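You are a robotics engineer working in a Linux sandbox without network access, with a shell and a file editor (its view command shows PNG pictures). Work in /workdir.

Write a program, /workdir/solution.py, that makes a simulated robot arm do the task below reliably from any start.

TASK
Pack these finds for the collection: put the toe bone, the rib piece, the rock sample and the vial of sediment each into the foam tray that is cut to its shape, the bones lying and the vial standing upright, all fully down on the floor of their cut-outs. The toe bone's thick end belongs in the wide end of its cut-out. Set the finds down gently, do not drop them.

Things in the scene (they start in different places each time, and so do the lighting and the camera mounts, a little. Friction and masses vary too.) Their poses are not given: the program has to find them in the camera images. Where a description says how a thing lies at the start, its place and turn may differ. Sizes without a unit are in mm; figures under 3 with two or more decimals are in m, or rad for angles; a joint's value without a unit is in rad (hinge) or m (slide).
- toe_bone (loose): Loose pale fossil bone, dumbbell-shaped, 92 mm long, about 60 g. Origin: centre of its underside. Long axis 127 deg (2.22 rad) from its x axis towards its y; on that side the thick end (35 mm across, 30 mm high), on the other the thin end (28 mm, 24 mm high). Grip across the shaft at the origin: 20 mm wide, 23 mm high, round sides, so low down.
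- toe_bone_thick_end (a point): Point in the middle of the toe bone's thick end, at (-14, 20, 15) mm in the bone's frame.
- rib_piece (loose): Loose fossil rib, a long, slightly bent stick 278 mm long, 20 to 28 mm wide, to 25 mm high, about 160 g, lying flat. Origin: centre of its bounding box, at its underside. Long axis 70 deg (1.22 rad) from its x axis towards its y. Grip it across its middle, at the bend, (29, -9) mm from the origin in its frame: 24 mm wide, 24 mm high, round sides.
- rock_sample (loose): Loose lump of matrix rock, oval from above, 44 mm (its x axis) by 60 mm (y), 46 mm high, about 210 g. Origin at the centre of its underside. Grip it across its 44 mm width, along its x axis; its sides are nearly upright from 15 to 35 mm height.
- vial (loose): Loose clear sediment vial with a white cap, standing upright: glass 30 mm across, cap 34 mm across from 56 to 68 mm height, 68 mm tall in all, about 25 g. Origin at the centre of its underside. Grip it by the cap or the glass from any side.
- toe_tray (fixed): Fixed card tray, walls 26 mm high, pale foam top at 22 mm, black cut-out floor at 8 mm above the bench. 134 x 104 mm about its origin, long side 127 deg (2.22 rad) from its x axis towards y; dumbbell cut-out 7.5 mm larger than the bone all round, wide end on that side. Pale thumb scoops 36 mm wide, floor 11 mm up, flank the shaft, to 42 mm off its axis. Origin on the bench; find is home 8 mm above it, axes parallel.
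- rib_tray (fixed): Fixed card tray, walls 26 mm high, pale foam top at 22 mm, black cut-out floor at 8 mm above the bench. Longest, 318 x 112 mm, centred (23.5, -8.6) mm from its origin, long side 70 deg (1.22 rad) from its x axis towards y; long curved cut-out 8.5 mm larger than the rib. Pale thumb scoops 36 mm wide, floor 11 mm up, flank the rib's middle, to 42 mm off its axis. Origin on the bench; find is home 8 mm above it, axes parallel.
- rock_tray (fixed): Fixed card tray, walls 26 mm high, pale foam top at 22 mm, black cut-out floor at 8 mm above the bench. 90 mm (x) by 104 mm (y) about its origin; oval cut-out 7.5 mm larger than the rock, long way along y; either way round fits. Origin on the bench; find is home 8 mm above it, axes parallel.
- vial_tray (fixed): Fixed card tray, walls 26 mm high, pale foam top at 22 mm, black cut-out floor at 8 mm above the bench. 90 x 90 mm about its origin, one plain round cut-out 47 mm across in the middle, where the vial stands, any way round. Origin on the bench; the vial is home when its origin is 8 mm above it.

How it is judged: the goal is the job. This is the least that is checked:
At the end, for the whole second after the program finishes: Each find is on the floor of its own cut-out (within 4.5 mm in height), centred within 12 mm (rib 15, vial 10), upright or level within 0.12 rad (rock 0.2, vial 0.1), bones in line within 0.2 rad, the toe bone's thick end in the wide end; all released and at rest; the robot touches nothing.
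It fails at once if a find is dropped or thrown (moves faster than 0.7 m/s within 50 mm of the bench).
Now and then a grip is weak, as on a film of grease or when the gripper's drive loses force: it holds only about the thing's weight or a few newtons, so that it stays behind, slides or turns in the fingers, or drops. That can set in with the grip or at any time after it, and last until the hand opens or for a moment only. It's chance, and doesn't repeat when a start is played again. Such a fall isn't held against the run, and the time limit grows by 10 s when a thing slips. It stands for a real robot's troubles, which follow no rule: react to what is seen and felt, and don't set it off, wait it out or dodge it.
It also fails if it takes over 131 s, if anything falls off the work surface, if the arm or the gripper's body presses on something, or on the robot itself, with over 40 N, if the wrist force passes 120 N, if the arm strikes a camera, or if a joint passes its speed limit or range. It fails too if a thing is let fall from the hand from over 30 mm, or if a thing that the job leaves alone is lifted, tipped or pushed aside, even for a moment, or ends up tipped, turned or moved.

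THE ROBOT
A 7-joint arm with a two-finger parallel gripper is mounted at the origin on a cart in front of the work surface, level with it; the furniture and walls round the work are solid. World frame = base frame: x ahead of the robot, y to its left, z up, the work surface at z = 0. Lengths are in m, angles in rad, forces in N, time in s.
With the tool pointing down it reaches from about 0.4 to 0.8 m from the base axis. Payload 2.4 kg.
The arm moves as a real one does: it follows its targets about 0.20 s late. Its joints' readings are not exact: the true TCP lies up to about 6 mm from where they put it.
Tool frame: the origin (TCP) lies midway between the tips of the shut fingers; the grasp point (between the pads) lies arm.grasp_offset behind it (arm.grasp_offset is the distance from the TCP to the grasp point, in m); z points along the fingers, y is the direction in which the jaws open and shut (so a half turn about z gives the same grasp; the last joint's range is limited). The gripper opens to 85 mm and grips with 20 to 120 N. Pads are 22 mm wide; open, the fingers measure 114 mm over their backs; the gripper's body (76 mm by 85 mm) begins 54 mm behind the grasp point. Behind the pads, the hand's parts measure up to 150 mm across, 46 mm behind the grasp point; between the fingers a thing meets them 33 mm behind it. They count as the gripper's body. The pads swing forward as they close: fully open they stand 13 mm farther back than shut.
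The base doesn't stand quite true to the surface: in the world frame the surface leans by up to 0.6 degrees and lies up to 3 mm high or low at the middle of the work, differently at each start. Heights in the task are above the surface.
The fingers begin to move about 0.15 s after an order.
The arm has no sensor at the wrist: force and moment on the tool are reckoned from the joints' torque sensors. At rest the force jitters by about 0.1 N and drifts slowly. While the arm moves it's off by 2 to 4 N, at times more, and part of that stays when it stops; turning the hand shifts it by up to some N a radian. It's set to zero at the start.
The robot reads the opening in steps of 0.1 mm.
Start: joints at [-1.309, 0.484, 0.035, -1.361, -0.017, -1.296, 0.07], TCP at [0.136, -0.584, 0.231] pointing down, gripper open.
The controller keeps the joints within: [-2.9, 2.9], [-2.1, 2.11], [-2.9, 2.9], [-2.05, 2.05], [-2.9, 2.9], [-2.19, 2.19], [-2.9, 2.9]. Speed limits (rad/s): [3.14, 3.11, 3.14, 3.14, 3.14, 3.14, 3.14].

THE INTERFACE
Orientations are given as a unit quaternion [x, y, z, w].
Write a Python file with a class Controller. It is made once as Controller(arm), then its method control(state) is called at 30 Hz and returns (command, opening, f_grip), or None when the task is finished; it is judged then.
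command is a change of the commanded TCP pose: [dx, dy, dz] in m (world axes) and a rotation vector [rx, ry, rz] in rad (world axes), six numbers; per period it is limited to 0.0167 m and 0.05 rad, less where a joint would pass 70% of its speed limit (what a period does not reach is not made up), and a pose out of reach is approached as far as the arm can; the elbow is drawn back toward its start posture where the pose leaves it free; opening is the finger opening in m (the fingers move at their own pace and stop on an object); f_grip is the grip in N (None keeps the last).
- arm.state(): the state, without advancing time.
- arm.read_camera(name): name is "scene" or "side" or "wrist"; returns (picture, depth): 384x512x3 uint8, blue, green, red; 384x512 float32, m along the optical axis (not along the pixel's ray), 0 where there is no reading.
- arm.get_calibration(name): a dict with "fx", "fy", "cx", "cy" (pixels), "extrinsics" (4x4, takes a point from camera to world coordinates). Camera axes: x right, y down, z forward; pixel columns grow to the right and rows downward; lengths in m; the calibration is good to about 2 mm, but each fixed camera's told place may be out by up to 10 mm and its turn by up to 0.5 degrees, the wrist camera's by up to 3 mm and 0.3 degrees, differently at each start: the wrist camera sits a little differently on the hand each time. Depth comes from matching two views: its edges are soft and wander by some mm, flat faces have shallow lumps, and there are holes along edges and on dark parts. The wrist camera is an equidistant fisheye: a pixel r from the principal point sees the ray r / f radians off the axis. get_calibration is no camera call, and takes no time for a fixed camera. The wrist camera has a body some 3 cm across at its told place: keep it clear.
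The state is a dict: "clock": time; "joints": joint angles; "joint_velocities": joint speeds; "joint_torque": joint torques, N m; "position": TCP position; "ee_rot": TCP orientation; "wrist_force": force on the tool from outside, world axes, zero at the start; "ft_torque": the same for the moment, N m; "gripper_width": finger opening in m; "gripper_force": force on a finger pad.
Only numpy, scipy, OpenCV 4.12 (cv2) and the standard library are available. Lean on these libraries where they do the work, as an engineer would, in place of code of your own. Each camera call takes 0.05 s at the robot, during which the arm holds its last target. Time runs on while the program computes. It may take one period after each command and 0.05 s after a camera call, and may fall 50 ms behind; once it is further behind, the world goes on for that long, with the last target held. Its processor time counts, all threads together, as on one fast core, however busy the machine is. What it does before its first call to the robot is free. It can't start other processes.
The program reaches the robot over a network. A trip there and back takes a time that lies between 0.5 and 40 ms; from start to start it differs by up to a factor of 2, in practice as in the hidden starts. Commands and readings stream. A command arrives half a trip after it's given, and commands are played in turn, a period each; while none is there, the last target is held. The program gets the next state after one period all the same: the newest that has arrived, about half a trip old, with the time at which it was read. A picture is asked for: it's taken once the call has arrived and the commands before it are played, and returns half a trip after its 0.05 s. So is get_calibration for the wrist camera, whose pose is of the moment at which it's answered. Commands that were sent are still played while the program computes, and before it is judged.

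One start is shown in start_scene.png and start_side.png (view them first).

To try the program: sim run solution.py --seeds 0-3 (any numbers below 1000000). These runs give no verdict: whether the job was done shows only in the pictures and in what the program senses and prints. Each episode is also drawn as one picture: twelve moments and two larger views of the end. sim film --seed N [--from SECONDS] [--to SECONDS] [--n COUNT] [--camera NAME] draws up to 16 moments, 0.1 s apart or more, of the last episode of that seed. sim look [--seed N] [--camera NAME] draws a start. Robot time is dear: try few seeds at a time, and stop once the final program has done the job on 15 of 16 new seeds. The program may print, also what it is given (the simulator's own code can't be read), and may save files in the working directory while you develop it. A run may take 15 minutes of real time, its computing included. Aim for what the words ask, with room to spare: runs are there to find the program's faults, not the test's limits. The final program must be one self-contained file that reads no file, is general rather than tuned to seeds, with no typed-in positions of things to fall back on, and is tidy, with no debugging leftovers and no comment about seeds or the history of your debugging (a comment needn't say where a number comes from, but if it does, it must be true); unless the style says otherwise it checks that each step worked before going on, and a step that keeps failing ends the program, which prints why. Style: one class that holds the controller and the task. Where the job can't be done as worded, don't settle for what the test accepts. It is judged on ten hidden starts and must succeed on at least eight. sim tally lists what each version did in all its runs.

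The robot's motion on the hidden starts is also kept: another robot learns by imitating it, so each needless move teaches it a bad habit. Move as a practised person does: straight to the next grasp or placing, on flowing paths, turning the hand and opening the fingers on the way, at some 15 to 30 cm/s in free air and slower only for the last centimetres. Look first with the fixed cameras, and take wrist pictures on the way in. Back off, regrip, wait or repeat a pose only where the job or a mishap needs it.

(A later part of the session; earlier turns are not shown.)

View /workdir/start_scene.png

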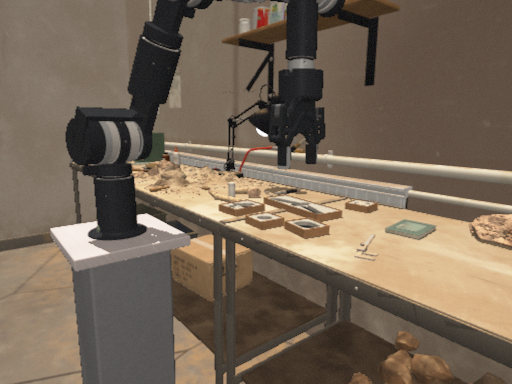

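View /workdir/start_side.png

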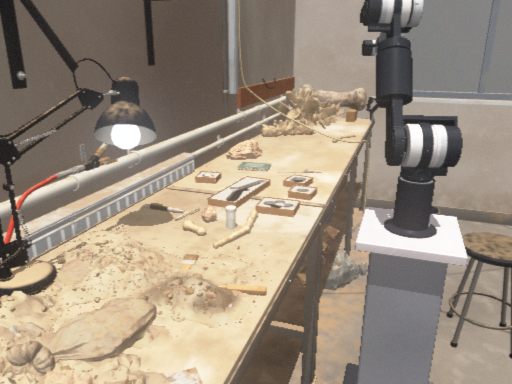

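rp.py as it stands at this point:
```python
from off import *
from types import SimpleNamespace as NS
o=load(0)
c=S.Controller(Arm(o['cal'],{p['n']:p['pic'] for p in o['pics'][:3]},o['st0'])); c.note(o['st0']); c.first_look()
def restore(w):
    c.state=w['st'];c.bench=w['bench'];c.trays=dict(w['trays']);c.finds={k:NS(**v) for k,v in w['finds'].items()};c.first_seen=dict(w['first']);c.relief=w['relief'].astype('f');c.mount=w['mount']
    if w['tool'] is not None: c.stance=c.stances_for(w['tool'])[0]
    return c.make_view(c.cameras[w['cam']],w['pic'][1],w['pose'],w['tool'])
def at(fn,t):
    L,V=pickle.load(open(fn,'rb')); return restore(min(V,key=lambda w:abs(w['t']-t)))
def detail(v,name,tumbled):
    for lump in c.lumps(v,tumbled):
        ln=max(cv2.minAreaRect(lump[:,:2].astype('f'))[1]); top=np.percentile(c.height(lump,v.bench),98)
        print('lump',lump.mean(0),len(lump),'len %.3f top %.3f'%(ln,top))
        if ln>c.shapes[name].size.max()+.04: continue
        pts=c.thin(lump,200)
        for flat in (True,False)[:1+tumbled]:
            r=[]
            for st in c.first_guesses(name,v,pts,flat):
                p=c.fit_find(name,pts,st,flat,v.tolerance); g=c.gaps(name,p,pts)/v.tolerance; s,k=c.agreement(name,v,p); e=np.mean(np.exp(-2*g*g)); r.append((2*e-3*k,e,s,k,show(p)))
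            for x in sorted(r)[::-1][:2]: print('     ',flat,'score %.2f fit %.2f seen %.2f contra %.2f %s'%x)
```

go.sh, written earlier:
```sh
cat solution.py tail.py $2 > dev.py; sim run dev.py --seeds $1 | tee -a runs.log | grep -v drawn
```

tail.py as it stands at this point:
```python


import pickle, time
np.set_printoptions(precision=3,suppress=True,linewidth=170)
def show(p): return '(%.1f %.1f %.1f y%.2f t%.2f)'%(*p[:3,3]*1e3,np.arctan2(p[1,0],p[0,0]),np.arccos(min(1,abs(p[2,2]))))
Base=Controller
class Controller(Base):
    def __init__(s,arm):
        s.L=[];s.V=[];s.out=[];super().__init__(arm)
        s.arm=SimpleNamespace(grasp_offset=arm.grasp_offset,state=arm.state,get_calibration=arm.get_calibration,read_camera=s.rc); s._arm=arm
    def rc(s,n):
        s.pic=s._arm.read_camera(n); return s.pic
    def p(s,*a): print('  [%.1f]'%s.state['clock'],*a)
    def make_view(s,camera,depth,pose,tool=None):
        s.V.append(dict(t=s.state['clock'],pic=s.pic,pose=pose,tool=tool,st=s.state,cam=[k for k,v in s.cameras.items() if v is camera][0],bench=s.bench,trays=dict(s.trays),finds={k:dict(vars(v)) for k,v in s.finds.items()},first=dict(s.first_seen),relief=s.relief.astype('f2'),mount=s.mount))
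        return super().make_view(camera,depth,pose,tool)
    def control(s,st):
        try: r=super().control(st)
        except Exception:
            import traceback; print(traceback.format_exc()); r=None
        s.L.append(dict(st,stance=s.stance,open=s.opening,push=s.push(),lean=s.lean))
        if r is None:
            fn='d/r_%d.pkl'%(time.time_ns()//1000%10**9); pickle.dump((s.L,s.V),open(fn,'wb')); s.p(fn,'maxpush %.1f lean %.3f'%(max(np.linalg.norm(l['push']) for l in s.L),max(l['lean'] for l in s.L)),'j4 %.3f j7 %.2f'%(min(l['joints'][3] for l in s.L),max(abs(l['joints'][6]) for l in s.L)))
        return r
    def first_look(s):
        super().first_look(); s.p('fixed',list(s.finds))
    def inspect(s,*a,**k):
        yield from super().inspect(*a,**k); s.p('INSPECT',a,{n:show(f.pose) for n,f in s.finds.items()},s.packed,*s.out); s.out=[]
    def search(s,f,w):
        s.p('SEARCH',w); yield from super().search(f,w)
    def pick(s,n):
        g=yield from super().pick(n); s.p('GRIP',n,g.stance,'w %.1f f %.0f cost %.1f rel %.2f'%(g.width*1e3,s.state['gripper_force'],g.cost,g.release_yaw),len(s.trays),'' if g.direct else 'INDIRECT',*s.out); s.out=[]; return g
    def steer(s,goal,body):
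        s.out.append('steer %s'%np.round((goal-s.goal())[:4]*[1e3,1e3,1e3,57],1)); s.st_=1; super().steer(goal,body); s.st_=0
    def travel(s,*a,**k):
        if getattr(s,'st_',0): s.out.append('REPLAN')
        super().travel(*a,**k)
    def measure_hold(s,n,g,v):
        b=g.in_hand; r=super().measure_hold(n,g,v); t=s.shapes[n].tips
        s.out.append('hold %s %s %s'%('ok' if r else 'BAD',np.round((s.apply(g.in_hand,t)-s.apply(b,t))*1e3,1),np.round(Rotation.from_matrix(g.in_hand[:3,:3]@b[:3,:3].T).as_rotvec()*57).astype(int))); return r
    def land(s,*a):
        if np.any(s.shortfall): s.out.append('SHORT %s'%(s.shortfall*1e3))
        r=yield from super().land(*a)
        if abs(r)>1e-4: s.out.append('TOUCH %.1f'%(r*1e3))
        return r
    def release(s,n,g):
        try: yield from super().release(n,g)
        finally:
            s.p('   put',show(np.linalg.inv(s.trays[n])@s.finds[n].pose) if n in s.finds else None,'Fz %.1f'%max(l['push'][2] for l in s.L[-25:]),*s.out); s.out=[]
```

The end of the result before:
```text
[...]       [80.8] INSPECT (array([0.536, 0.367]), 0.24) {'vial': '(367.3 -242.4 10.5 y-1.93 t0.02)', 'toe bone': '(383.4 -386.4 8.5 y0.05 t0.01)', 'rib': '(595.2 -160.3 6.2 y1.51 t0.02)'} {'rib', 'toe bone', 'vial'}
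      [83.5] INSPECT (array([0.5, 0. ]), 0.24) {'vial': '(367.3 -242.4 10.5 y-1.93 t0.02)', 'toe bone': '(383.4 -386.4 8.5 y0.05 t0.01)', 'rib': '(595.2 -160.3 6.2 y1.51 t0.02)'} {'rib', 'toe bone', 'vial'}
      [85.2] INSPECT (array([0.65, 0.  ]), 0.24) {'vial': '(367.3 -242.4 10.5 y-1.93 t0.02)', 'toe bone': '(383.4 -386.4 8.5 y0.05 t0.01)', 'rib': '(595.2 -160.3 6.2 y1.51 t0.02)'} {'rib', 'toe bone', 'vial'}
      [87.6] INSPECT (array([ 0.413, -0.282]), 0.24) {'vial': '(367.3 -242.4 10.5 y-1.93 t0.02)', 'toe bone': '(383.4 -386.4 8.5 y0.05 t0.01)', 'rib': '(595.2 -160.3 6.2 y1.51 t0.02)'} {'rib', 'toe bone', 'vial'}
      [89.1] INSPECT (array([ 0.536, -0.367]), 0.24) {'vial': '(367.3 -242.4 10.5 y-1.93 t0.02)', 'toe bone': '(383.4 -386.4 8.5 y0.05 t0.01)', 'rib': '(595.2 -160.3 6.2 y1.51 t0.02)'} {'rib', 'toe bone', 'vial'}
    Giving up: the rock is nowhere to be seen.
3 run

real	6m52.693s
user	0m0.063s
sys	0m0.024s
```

```bash
cd /workdir; ls -lt d | head -5; python3 - <<'E'
import pickle,glob,os
for f in sorted(glob.glob('d/r_*'),key=os.path.getmtime)[-3:]:
    u=pickle._Unpickler(open(f,'rb'))
    try: u.load()
    except Exception as e: pass
    V=[v for v in u.memo.values() if isinstance(v,dict) and 'mount' in v and 'pic' in v]; L=u.memo[0]
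    k={58:7,57:7,67:8,66:8,89:9}[int(L[-1]['clock'])]; print(k,len(V),V[-1]['t']); pickle.dump((L,V),open('d/i%d.pkl'%k,'wb')); os.remove(f)
t=open('tail.py').read()
t=t.replace("pickle.dump((s.L,s.V),open(fn,'wb'));","pickle.dump((s.L,[]),open(fn,'wb')); [pickle.dump(s.V[i:i+15],open(fn+'.%02d'%(i//15),'wb')) for i in range(0,len(s.V),15)];")
open('tail.py','w').write(t)
E
cat > merge.py <<'E'
import pickle,glob,os
for f in glob.glob('d/r_*.pkl.00'):
    f=f[:-3]; L,V=pickle.load(open(f,'rb'))
    for g in sorted(glob.glob(f+'.*')): V+=pickle.load(open(g,'rb')); os.remove(g)
    os.remove(f); pickle.dump((L,V),open(f,'wb'))
E
echo "python3 merge.py" >> go.sh; df -h . | tail -1
python3 - <<'E'
from rp import *
T=[]
for k,t in ((7,24.5),(7,25.5),(7,29.8),(8,22.9),(8,24.6),(8,32),(8,37),(9,10.9),(9,12.4),(9,38.9)):
    L,V=pickle.load(open('d/i%d.pkl'%k,'rb')); w=min(V,key=lambda w:abs(w['t']-t)); I=w['pic'][0].copy(); cv2.putText(I,'%d %.1f'%(k,w['t']),(5,20),0,.6,(0,255,255),2); T.append(I)
T+=[0*T[0]]*2; cv2.imwrite('b.png',np.vstack([np.hstack(T[i:i+4]) for i in (0,4,8)]))
detail(at('d/i8.pkl',22.9),'rock',True);print();detail(at('d/i8.pkl',24.6),'rock',True)
E
```

View /workdir/b.png

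```text
total 724224
-rw-r--r-- 1 agent agent 67108864 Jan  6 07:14 r_668993798.pkl
-rw-r--r-- 1 agent agent 67108864 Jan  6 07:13 r_619361793.pkl
-rw-r--r-- 1 agent agent 67108864 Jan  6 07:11 r_509277546.pkl
-rw-r--r-- 1 agent agent 59725917 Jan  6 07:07 r_221966570.pkl
7 36 44.4917
8 36 38.7917
9 36 42.2083
/dev/vda        252G  3.1G   79G   4% /
lump [ 0.57  -0.032  0.055] 1243 len 0.041 top 0.067
      True score 0.07 fit 0.04 seen 0.16 contra 0.00 (571 -29 -2.4 y-1.57 t0.01)
      True score 0.07 fit 0.03 seen 0.32 contra 0.00 (570 -29 -2.4 y-1.43 t0.01)
      False score 1.02 fit 0.86 seen 0.77 contra 0.23 (587 -11 30.1 y-0.38 t1.15)
      False score 1.02 fit 0.86 seen 0.77 contra 0.23 (587 -11 30.1 y-0.39 t1.15)
lump [ 0.767 -0.267  0.013] 66 len 0.020 top 0.025
      True score 1.01 fit 0.86 seen 0.33 contra 0.24 (787 -258 -5.1 y-2.34 t0.01)
      True score 0.84 fit 0.93 seen 0.09 contra 0.34 (786 -270 -5.0 y-1.43 t0.01)
      False score 1.28 fit 0.93 seen 0.07 contra 0.20 (767 -271 3.7 y-1.42 t1.57)
      False score 1.18 fit 0.93 seen 0.09 contra 0.23 (767 -266 3.5 y-1.43 t1.57)
lump [ 0.766 -0.233  0.017] 68 len 0.031 top 0.026
      True score 0.64 fit 0.90 seen 0.41 contra 0.39 (783 -250 -5.0 y-1.52 t0.01)
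      True score 0.31 fit 0.75 seen 0.18 contra 0.39 (790 -245 -5.1 y2.37 t0.01)
      False score 0.94 fit 0.86 seen 0.71 contra 0.26 (790 -254 16.2 y2.80 t2.46)
      False score 0.94 fit 0.86 seen 0.70 contra 0.26 (790 -254 15.6 y2.81 t2.43)

lump [ 0.57  -0.029  0.055] 615 len 0.039 top 0.066
      True score 0.00 fit 0.00 seen 0.07 contra 0.00 (570 -27 -3.0 y-1.43 t0.01)
      True score 0.00 fit 0.00 seen 0.08 contra 0.00 (571 -27 -3.0 y-1.62 t0.01)
      False score 1.03 fit 0.87 seen 0.77 contra 0.23 (579 -12 25.9 y0.08 t0.95)
      False score 0.99 fit 0.87 seen 0.75 contra 0.25 (564 -28 24.7 y-2.37 t1.00)
lump [ 0.766 -0.233  0.017] 49 len 0.027 top 0.026
      True score -0.73 fit 0.76 seen 0.22 contra 0.75 (787 -248 -5.7 y2.21 t0.01)
      True score -0.73 fit 0.76 seen 0.22 contra 0.75 (787 -248 -5.7 y2.21 t0.01)
      False score 0.41 fit 0.89 seen 0.36 contra 0.46 (783 -248 -17.3 y2.10 t0.66)
      False score -0.01 fit 0.83 seen 0.37 contra 0.56 (789 -226 11.1 y-1.64 t2.23)
```

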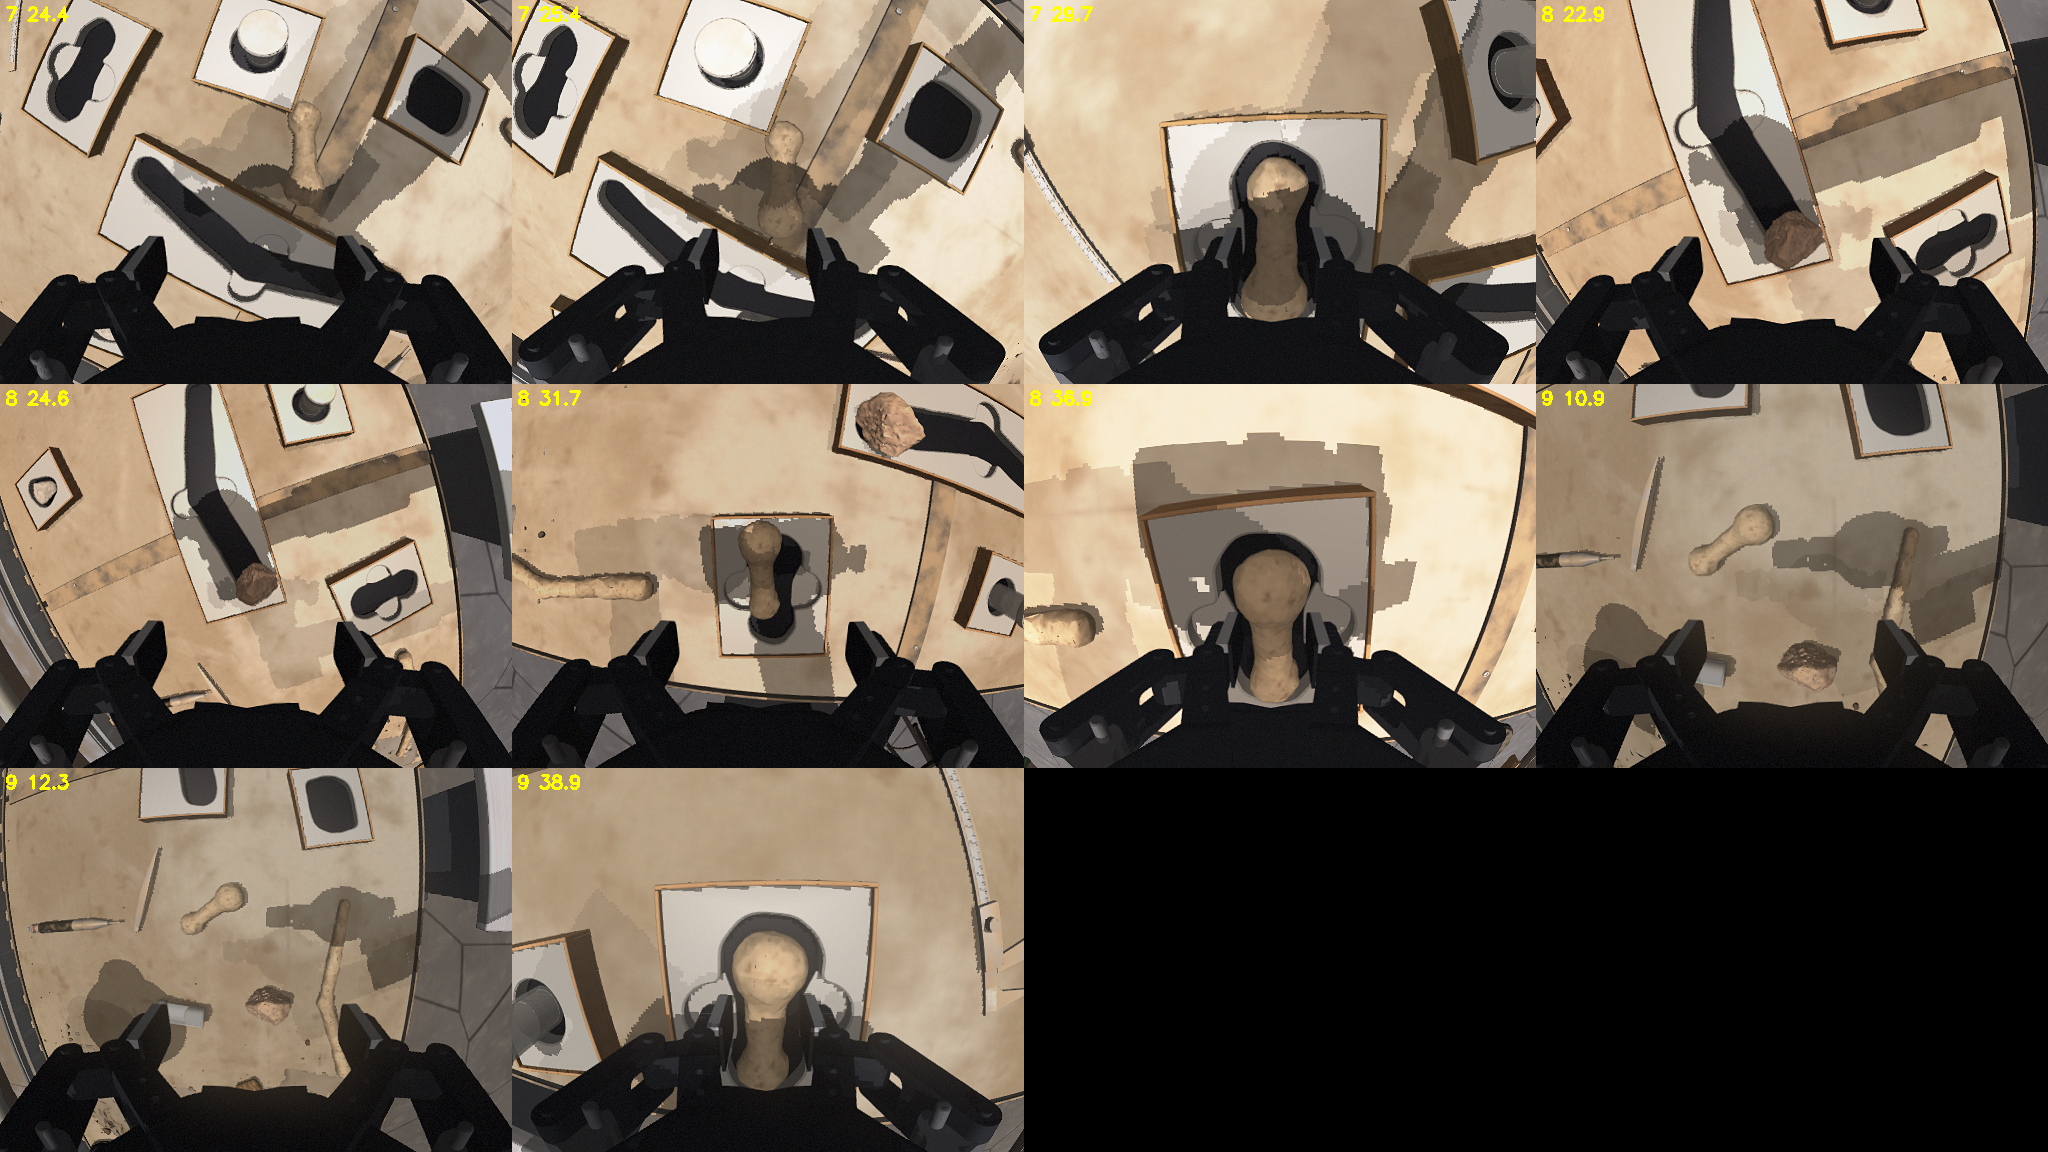

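```bash
cd /workdir; cat > scan.py <<'E'


Logged=Controller
class Controller(Logged):
    def run(s):
        s.first_look(); yield from s.inspect(s.finds['rock'].pose[:2,3],.13); c=s.finds['rock'].pose[:2,3].copy(); az=np.arctan2(c[1],c[0])
        for d in (1.15,1.57,2.1,None,-2.1,-1.57,-1.15):
            if d is None: g=np.array([*c,.13,az,0,0])
            else:
                a=az+d; g=np.array([*(c-.03*np.array([np.cos(a),np.sin(a)])),.095,a-np.sign(d)*np.pi,np.sin(a)*.95,-np.cos(a)*.95])
                s.p(d,s.strain(g))
                if s.strain(g)>8: continue
            s.travel(g,s.hand_points(.085)); yield from s.advance()
            for i in range(12): yield
            yield from s.look()
E
sh go.sh 2,8 scan.py | cut -c1-250
```

```text
seed 2: ran (24.22 s, 0.12 s of it while the program computed)
  peaks (forces smoothed over 0.04 s; joint_speed as a share of its limit): {'wrist_N': 0.79, 'joint_speed': 0.26}
  printed:
      [0.4] fixed ['vial', 'rock', 'toe bone', 'rib']
      [5.5] INSPECT (array([0.535, 0.116]), 0.13) {'vial': '(585.7 327.6 0.0 y-0.00 t0.00)', 'rock': '(524.2 101.0 -1.6 y1.80 t0.01)', 'toe bone': '(638.9 255.0 -2.1 y1.31 t0.01)', 'rib': '(521.5 234.4 -1.3 y2.64 t0.01)'} set()
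      [5.5] 1.15 2.7075000000000005
      [8.8] 1.57 2.7074999999999996
      [10.6] 2.1 2.7075
      [15.5] -2.1 2.7074999999999996
      [19.0] -1.57 2.7074999999999996
      [21.0] -1.15 2.7075
      [22.9] d/r_976114467.pkl maxpush 3.1 lean 0.000 j4 -1.952 j7 1.80
seed 8: ran (24.41 s, 0.05 s of it while the program computed)
  peaks (forces smoothed over 0.04 s; joint_speed as a share of its limit): {'wrist_N': 0.79, 'joint_speed': 0.24}
  printed:
      [0.3] fixed ['vial', 'rock', 'toe bone', 'rib']
      [5.8] INSPECT (array([0.596, 0.175]), 0.13) {'vial': '(647.9 260.7 -4.1 y-0.00 t0.01)', 'rock': '(590.3 172.4 -2.9 y-2.40 t0.01)', 'toe bone': '(540.0 261.3 -2.8 y0.46 t0.01)', 'rib': '(392.2 305.5 0.0 y-1.66 t0.00)'} set()
      [5.8] 1.15 2.7075
      [9.0] 1.57 2.7075
      [10.8] 2.1 2.707499999999999
      [15.7] -2.1 2.7075
      [19.2] -1.57 2.7074999999999996
      [21.2] -1.15 2.7075
      [23.1] d/r_980563586.pkl maxpush 3.5 lean 0.000 j4 -1.851 j7 1.87
2 run
```

```bash
cd /workdir; cat > m7.py <<'E'
from rp import *
from scipy.spatial import cKDTree
from scipy.optimize import least_squares
from scipy.cluster.vq import kmeans2
def normals(Q,eye):
    nb=Q[cKDTree(Q).query(Q,30)[1]]; nb=nb-nb.mean(1,keepdims=True); n=np.linalg.eigh(np.einsum('nki,nkj->nij',nb,nb))[1][:,:,0]; return n*np.sign(((eye-Q)*n).sum(1))[:,None]
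Sg=[];T=[]
for f in ('d/r_976114467.pkl','d/r_980563586.pkl'):
    L,V=pickle.load(open(f,'rb')); p0=V[-1]['finds']['rock']['pose']
    for w in V[2:]:
        v=restore(w); p=c.refit('rock',v,c.on_bench(p0,v.bench),True,.2); 
        if p is None: p=c.on_bench(p0,v.bench)
        p[:3,:3]=c.on_bench(p0,v.bench)[:3,:3]
        Q=c.apply(np.linalg.inv(p),v.solid)*1e3; Q=Q[(abs(Q[:,0])<36)&(abs(Q[:,1])<28)&(Q[:,2]>2.2)&(Q[:,2]<50)]; eye=c.apply(np.linalg.inv(p),v.pose[:3,3])*1e3
        Sg.append([Q,normals(Q,eye)]); print(len(Q),eye.round(),np.round(c.agreement('rock',v,p),2))
        q=c.apply(np.linalg.inv(v.pose)@p,np.array([0,0,.022])); k=np.arctan2(np.hypot(*q[:2]),q[2])/np.hypot(*q[:2])*297; T.append(cv2.resize(cv2.getRectSubPix(w['pic'][0],(120,120),(253+k*q[0],190+k*q[1])),None,fx=2,fy=2))
for it in range(4):
    for i,s in enumerate(Sg):
        if i==0: continue
        M=np.vstack([t[0] for t in Sg if t is not s]);N=np.vstack([t[1] for t in Sg if t is not s]); tr=cKDTree(M); q=s[0][::4]; j=tr.query(q,12)[1]; m=M[j].mean(1); n=N[j].mean(1)
        X=lambda x:c.rigid([0,0,x[2]*.04],[x[0],x[1],0])
        x=least_squares(lambda x:((c.apply(X(x),q)-m)*n).sum(1),np.zeros(3),loss='soft_l1').x*1.5; s[0]=c.apply(X(x),s[0])
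P=np.vstack([s[0] for s in Sg]);N=np.vstack([s[1] for s in Sg])
u_,inv,cnt=np.unique(np.round(P/1.8),axis=0,return_inverse=True,return_counts=True); A=np.zeros((len(u_),6)); np.add.at(A,inv.ravel(),np.c_[P,N]); A=(A/cnt[:,None])[cnt>1]; np.save('d/rock2',A)
def view(P,a):
    P=c.apply(c.rigid([0,0,a]),P); I=np.full((400,480),np.nan); P=P[np.argsort(-P[:,1])]; I[(380-P[:,2]*7).astype(int),(240+P[:,0]*6.2).astype(int).clip(0,479)]=-P[:,1]; return zc(I,-30,30)
cv2.imwrite('a.png',np.vstack([np.hstack(T[:8]),np.hstack(T[8:]),np.hstack([view(P,a) for a in (0,.8,1.57,2.4)])]))
P,N=A[:,:3],A[:,3:]; best=None; K=28
for s in range(6):
    cc,l=kmeans2(np.c_[N,(P-[0,0,22])/40],K,minit='++',seed=s); cc=cc[:,:3]; cc/=np.linalg.norm(cc,axis=1)[:,None]; m0=np.c_[cc*20,np.percentile((P-[0,0,22])@cc.T,98.5,axis=0)].ravel()
    def f(m):
        m=m.reshape(-1,4); n=m[:,:3]/np.linalg.norm(m[:,:3],axis=1)[:,None]; return ((P-[0,0,22])@n.T-m[:,3]).max(1)
    r=least_squares(lambda m:np.r_[f(m),(m-m0)*.2],m0,loss='soft_l1',max_nfev=30)
    if best is None or r.cost<best.cost: best=r
m=best.x.reshape(-1,4); n=m[:,:3]/np.linalg.norm(m[:,:3],axis=1)[:,None]; M=np.c_[np.round(n,2),np.round(m[:,3]+22*n[:,2],1)]; M=M[np.argsort(-M[:,2])]; print(M.tolist(),np.std(best.fun)); np.save('d/facets',M)
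g=np.mgrid[-45:45,-45:45,0:50].reshape(3,-1).T; g=g[(g@M[:,:3].T-M[:,3]).max(1)<0]
for z in range(0,46,4): q=g[g[:,2]==z]; w=q[abs(q[:,0])<=11]; print(z,q.min(0),q.max(0),w[:,1].min(),w[:,1].max())
E
python3 m7.py
```

View /workdir/a.png

```text
1638 [-13. -12. 277.] [1. 0.]
2118 [-170.   85.  124.] [0.98 0.02]
2411 [-188.   10.  124.] [0.99 0.01]
2187 [-167.  -86.  124.] [1. 0.]
1219 [ -3. -68. 275.] [1. 0.]
2487 [156. -97. 120.] [0.98 0.02]
1835 [186.  -4. 120.] [0.89 0.11]
2103 [174.  73. 120.] [0.96 0.04]
1906 [ 12.  21. 277.] [0.96 0.04]
2530 [148. 119. 124.] [0.97 0.03]
3170 [ 87. 167. 125.] [0.93 0.07]
3611 [ -6. 187. 125.] [0.91 0.09]
1923 [-56.  32. 277.] [1. 0.]
2325 [-152.  -99.  124.] [1. 0.]
3028 [ -81. -165.  123.] [0.98 0.02]
3275 [  -8. -186.  123.] [0.98 0.02]
[[0.13, -0.26, 0.96, 45.1], [-0.21, -0.27, 0.94, 43.4], [0.12, 0.45, 0.88, 40.0], [-0.51, 0.39, 0.77, 38.5], [-0.54, -0.38, 0.75, 39.8], [0.18, 0.73, 0.67, 30.3], [0.28, 0.74, 0.62, 29.7], [0.79, -0.12, 0.6, 40.7], [0.17, 0.79, 0.59, 27.3], [0.35, 0.77, 0.53, 30.2], [-0.26, -0.86, 0.44, 34.3], [-0.87, 0.35, 0.35, 31.0], [-0.54, 0.78, 0.32, 31.4], [-0.95, -0.2, 0.25, 31.3], [0.16, -0.97, 0.2, 25.0], [0.04, -0.99, 0.15, 22.3], [0.71, -0.69, 0.14, 24.9], [0.81, -0.57, 0.12, 24.4], [-0.07, -1.0, 0.06, 22.4], [0.01, -1.0, 0.01, 19.6], [-0.16, 0.99, -0.01, 21.0], [-0.88, 0.47, -0.06, 24.2], [0.72, -0.69, -0.07, 21.6], [0.18, -0.98, -0.08, 20.3], [0.11, 0.98, -0.14, 18.7], [-0.96, -0.17, -0.22, 20.1], [-0.17, 0.95, -0.25, 16.0], [0.78, 0.32, -0.54, 13.6]] 0.6909511109896544
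0 [-22 -19   0] [21 18  0] -19 18
4 [-23 -19   4] [23 18  4] -19 18
8 [-24 -19   8] [25 19  8] -19 19
12 [-24 -19  12] [26 20 12] -19 20
16 [-25 -19  16] [28 21 16] -19 21
20 [-26 -19  20] [29 20 20] -19 20
24 [-26 -19  24] [31 19 24] -19 18
28 [-25 -19  28] [29 17 28] -18 16
32 [-23 -18  32] [27 14 32] -18 13
36 [-21 -17  36] [24 10 36] -17 10
40 [-16 -16  40] [20  6 40] -16 6
44 [-9 -9 44] [15  2 44] -9 2
```

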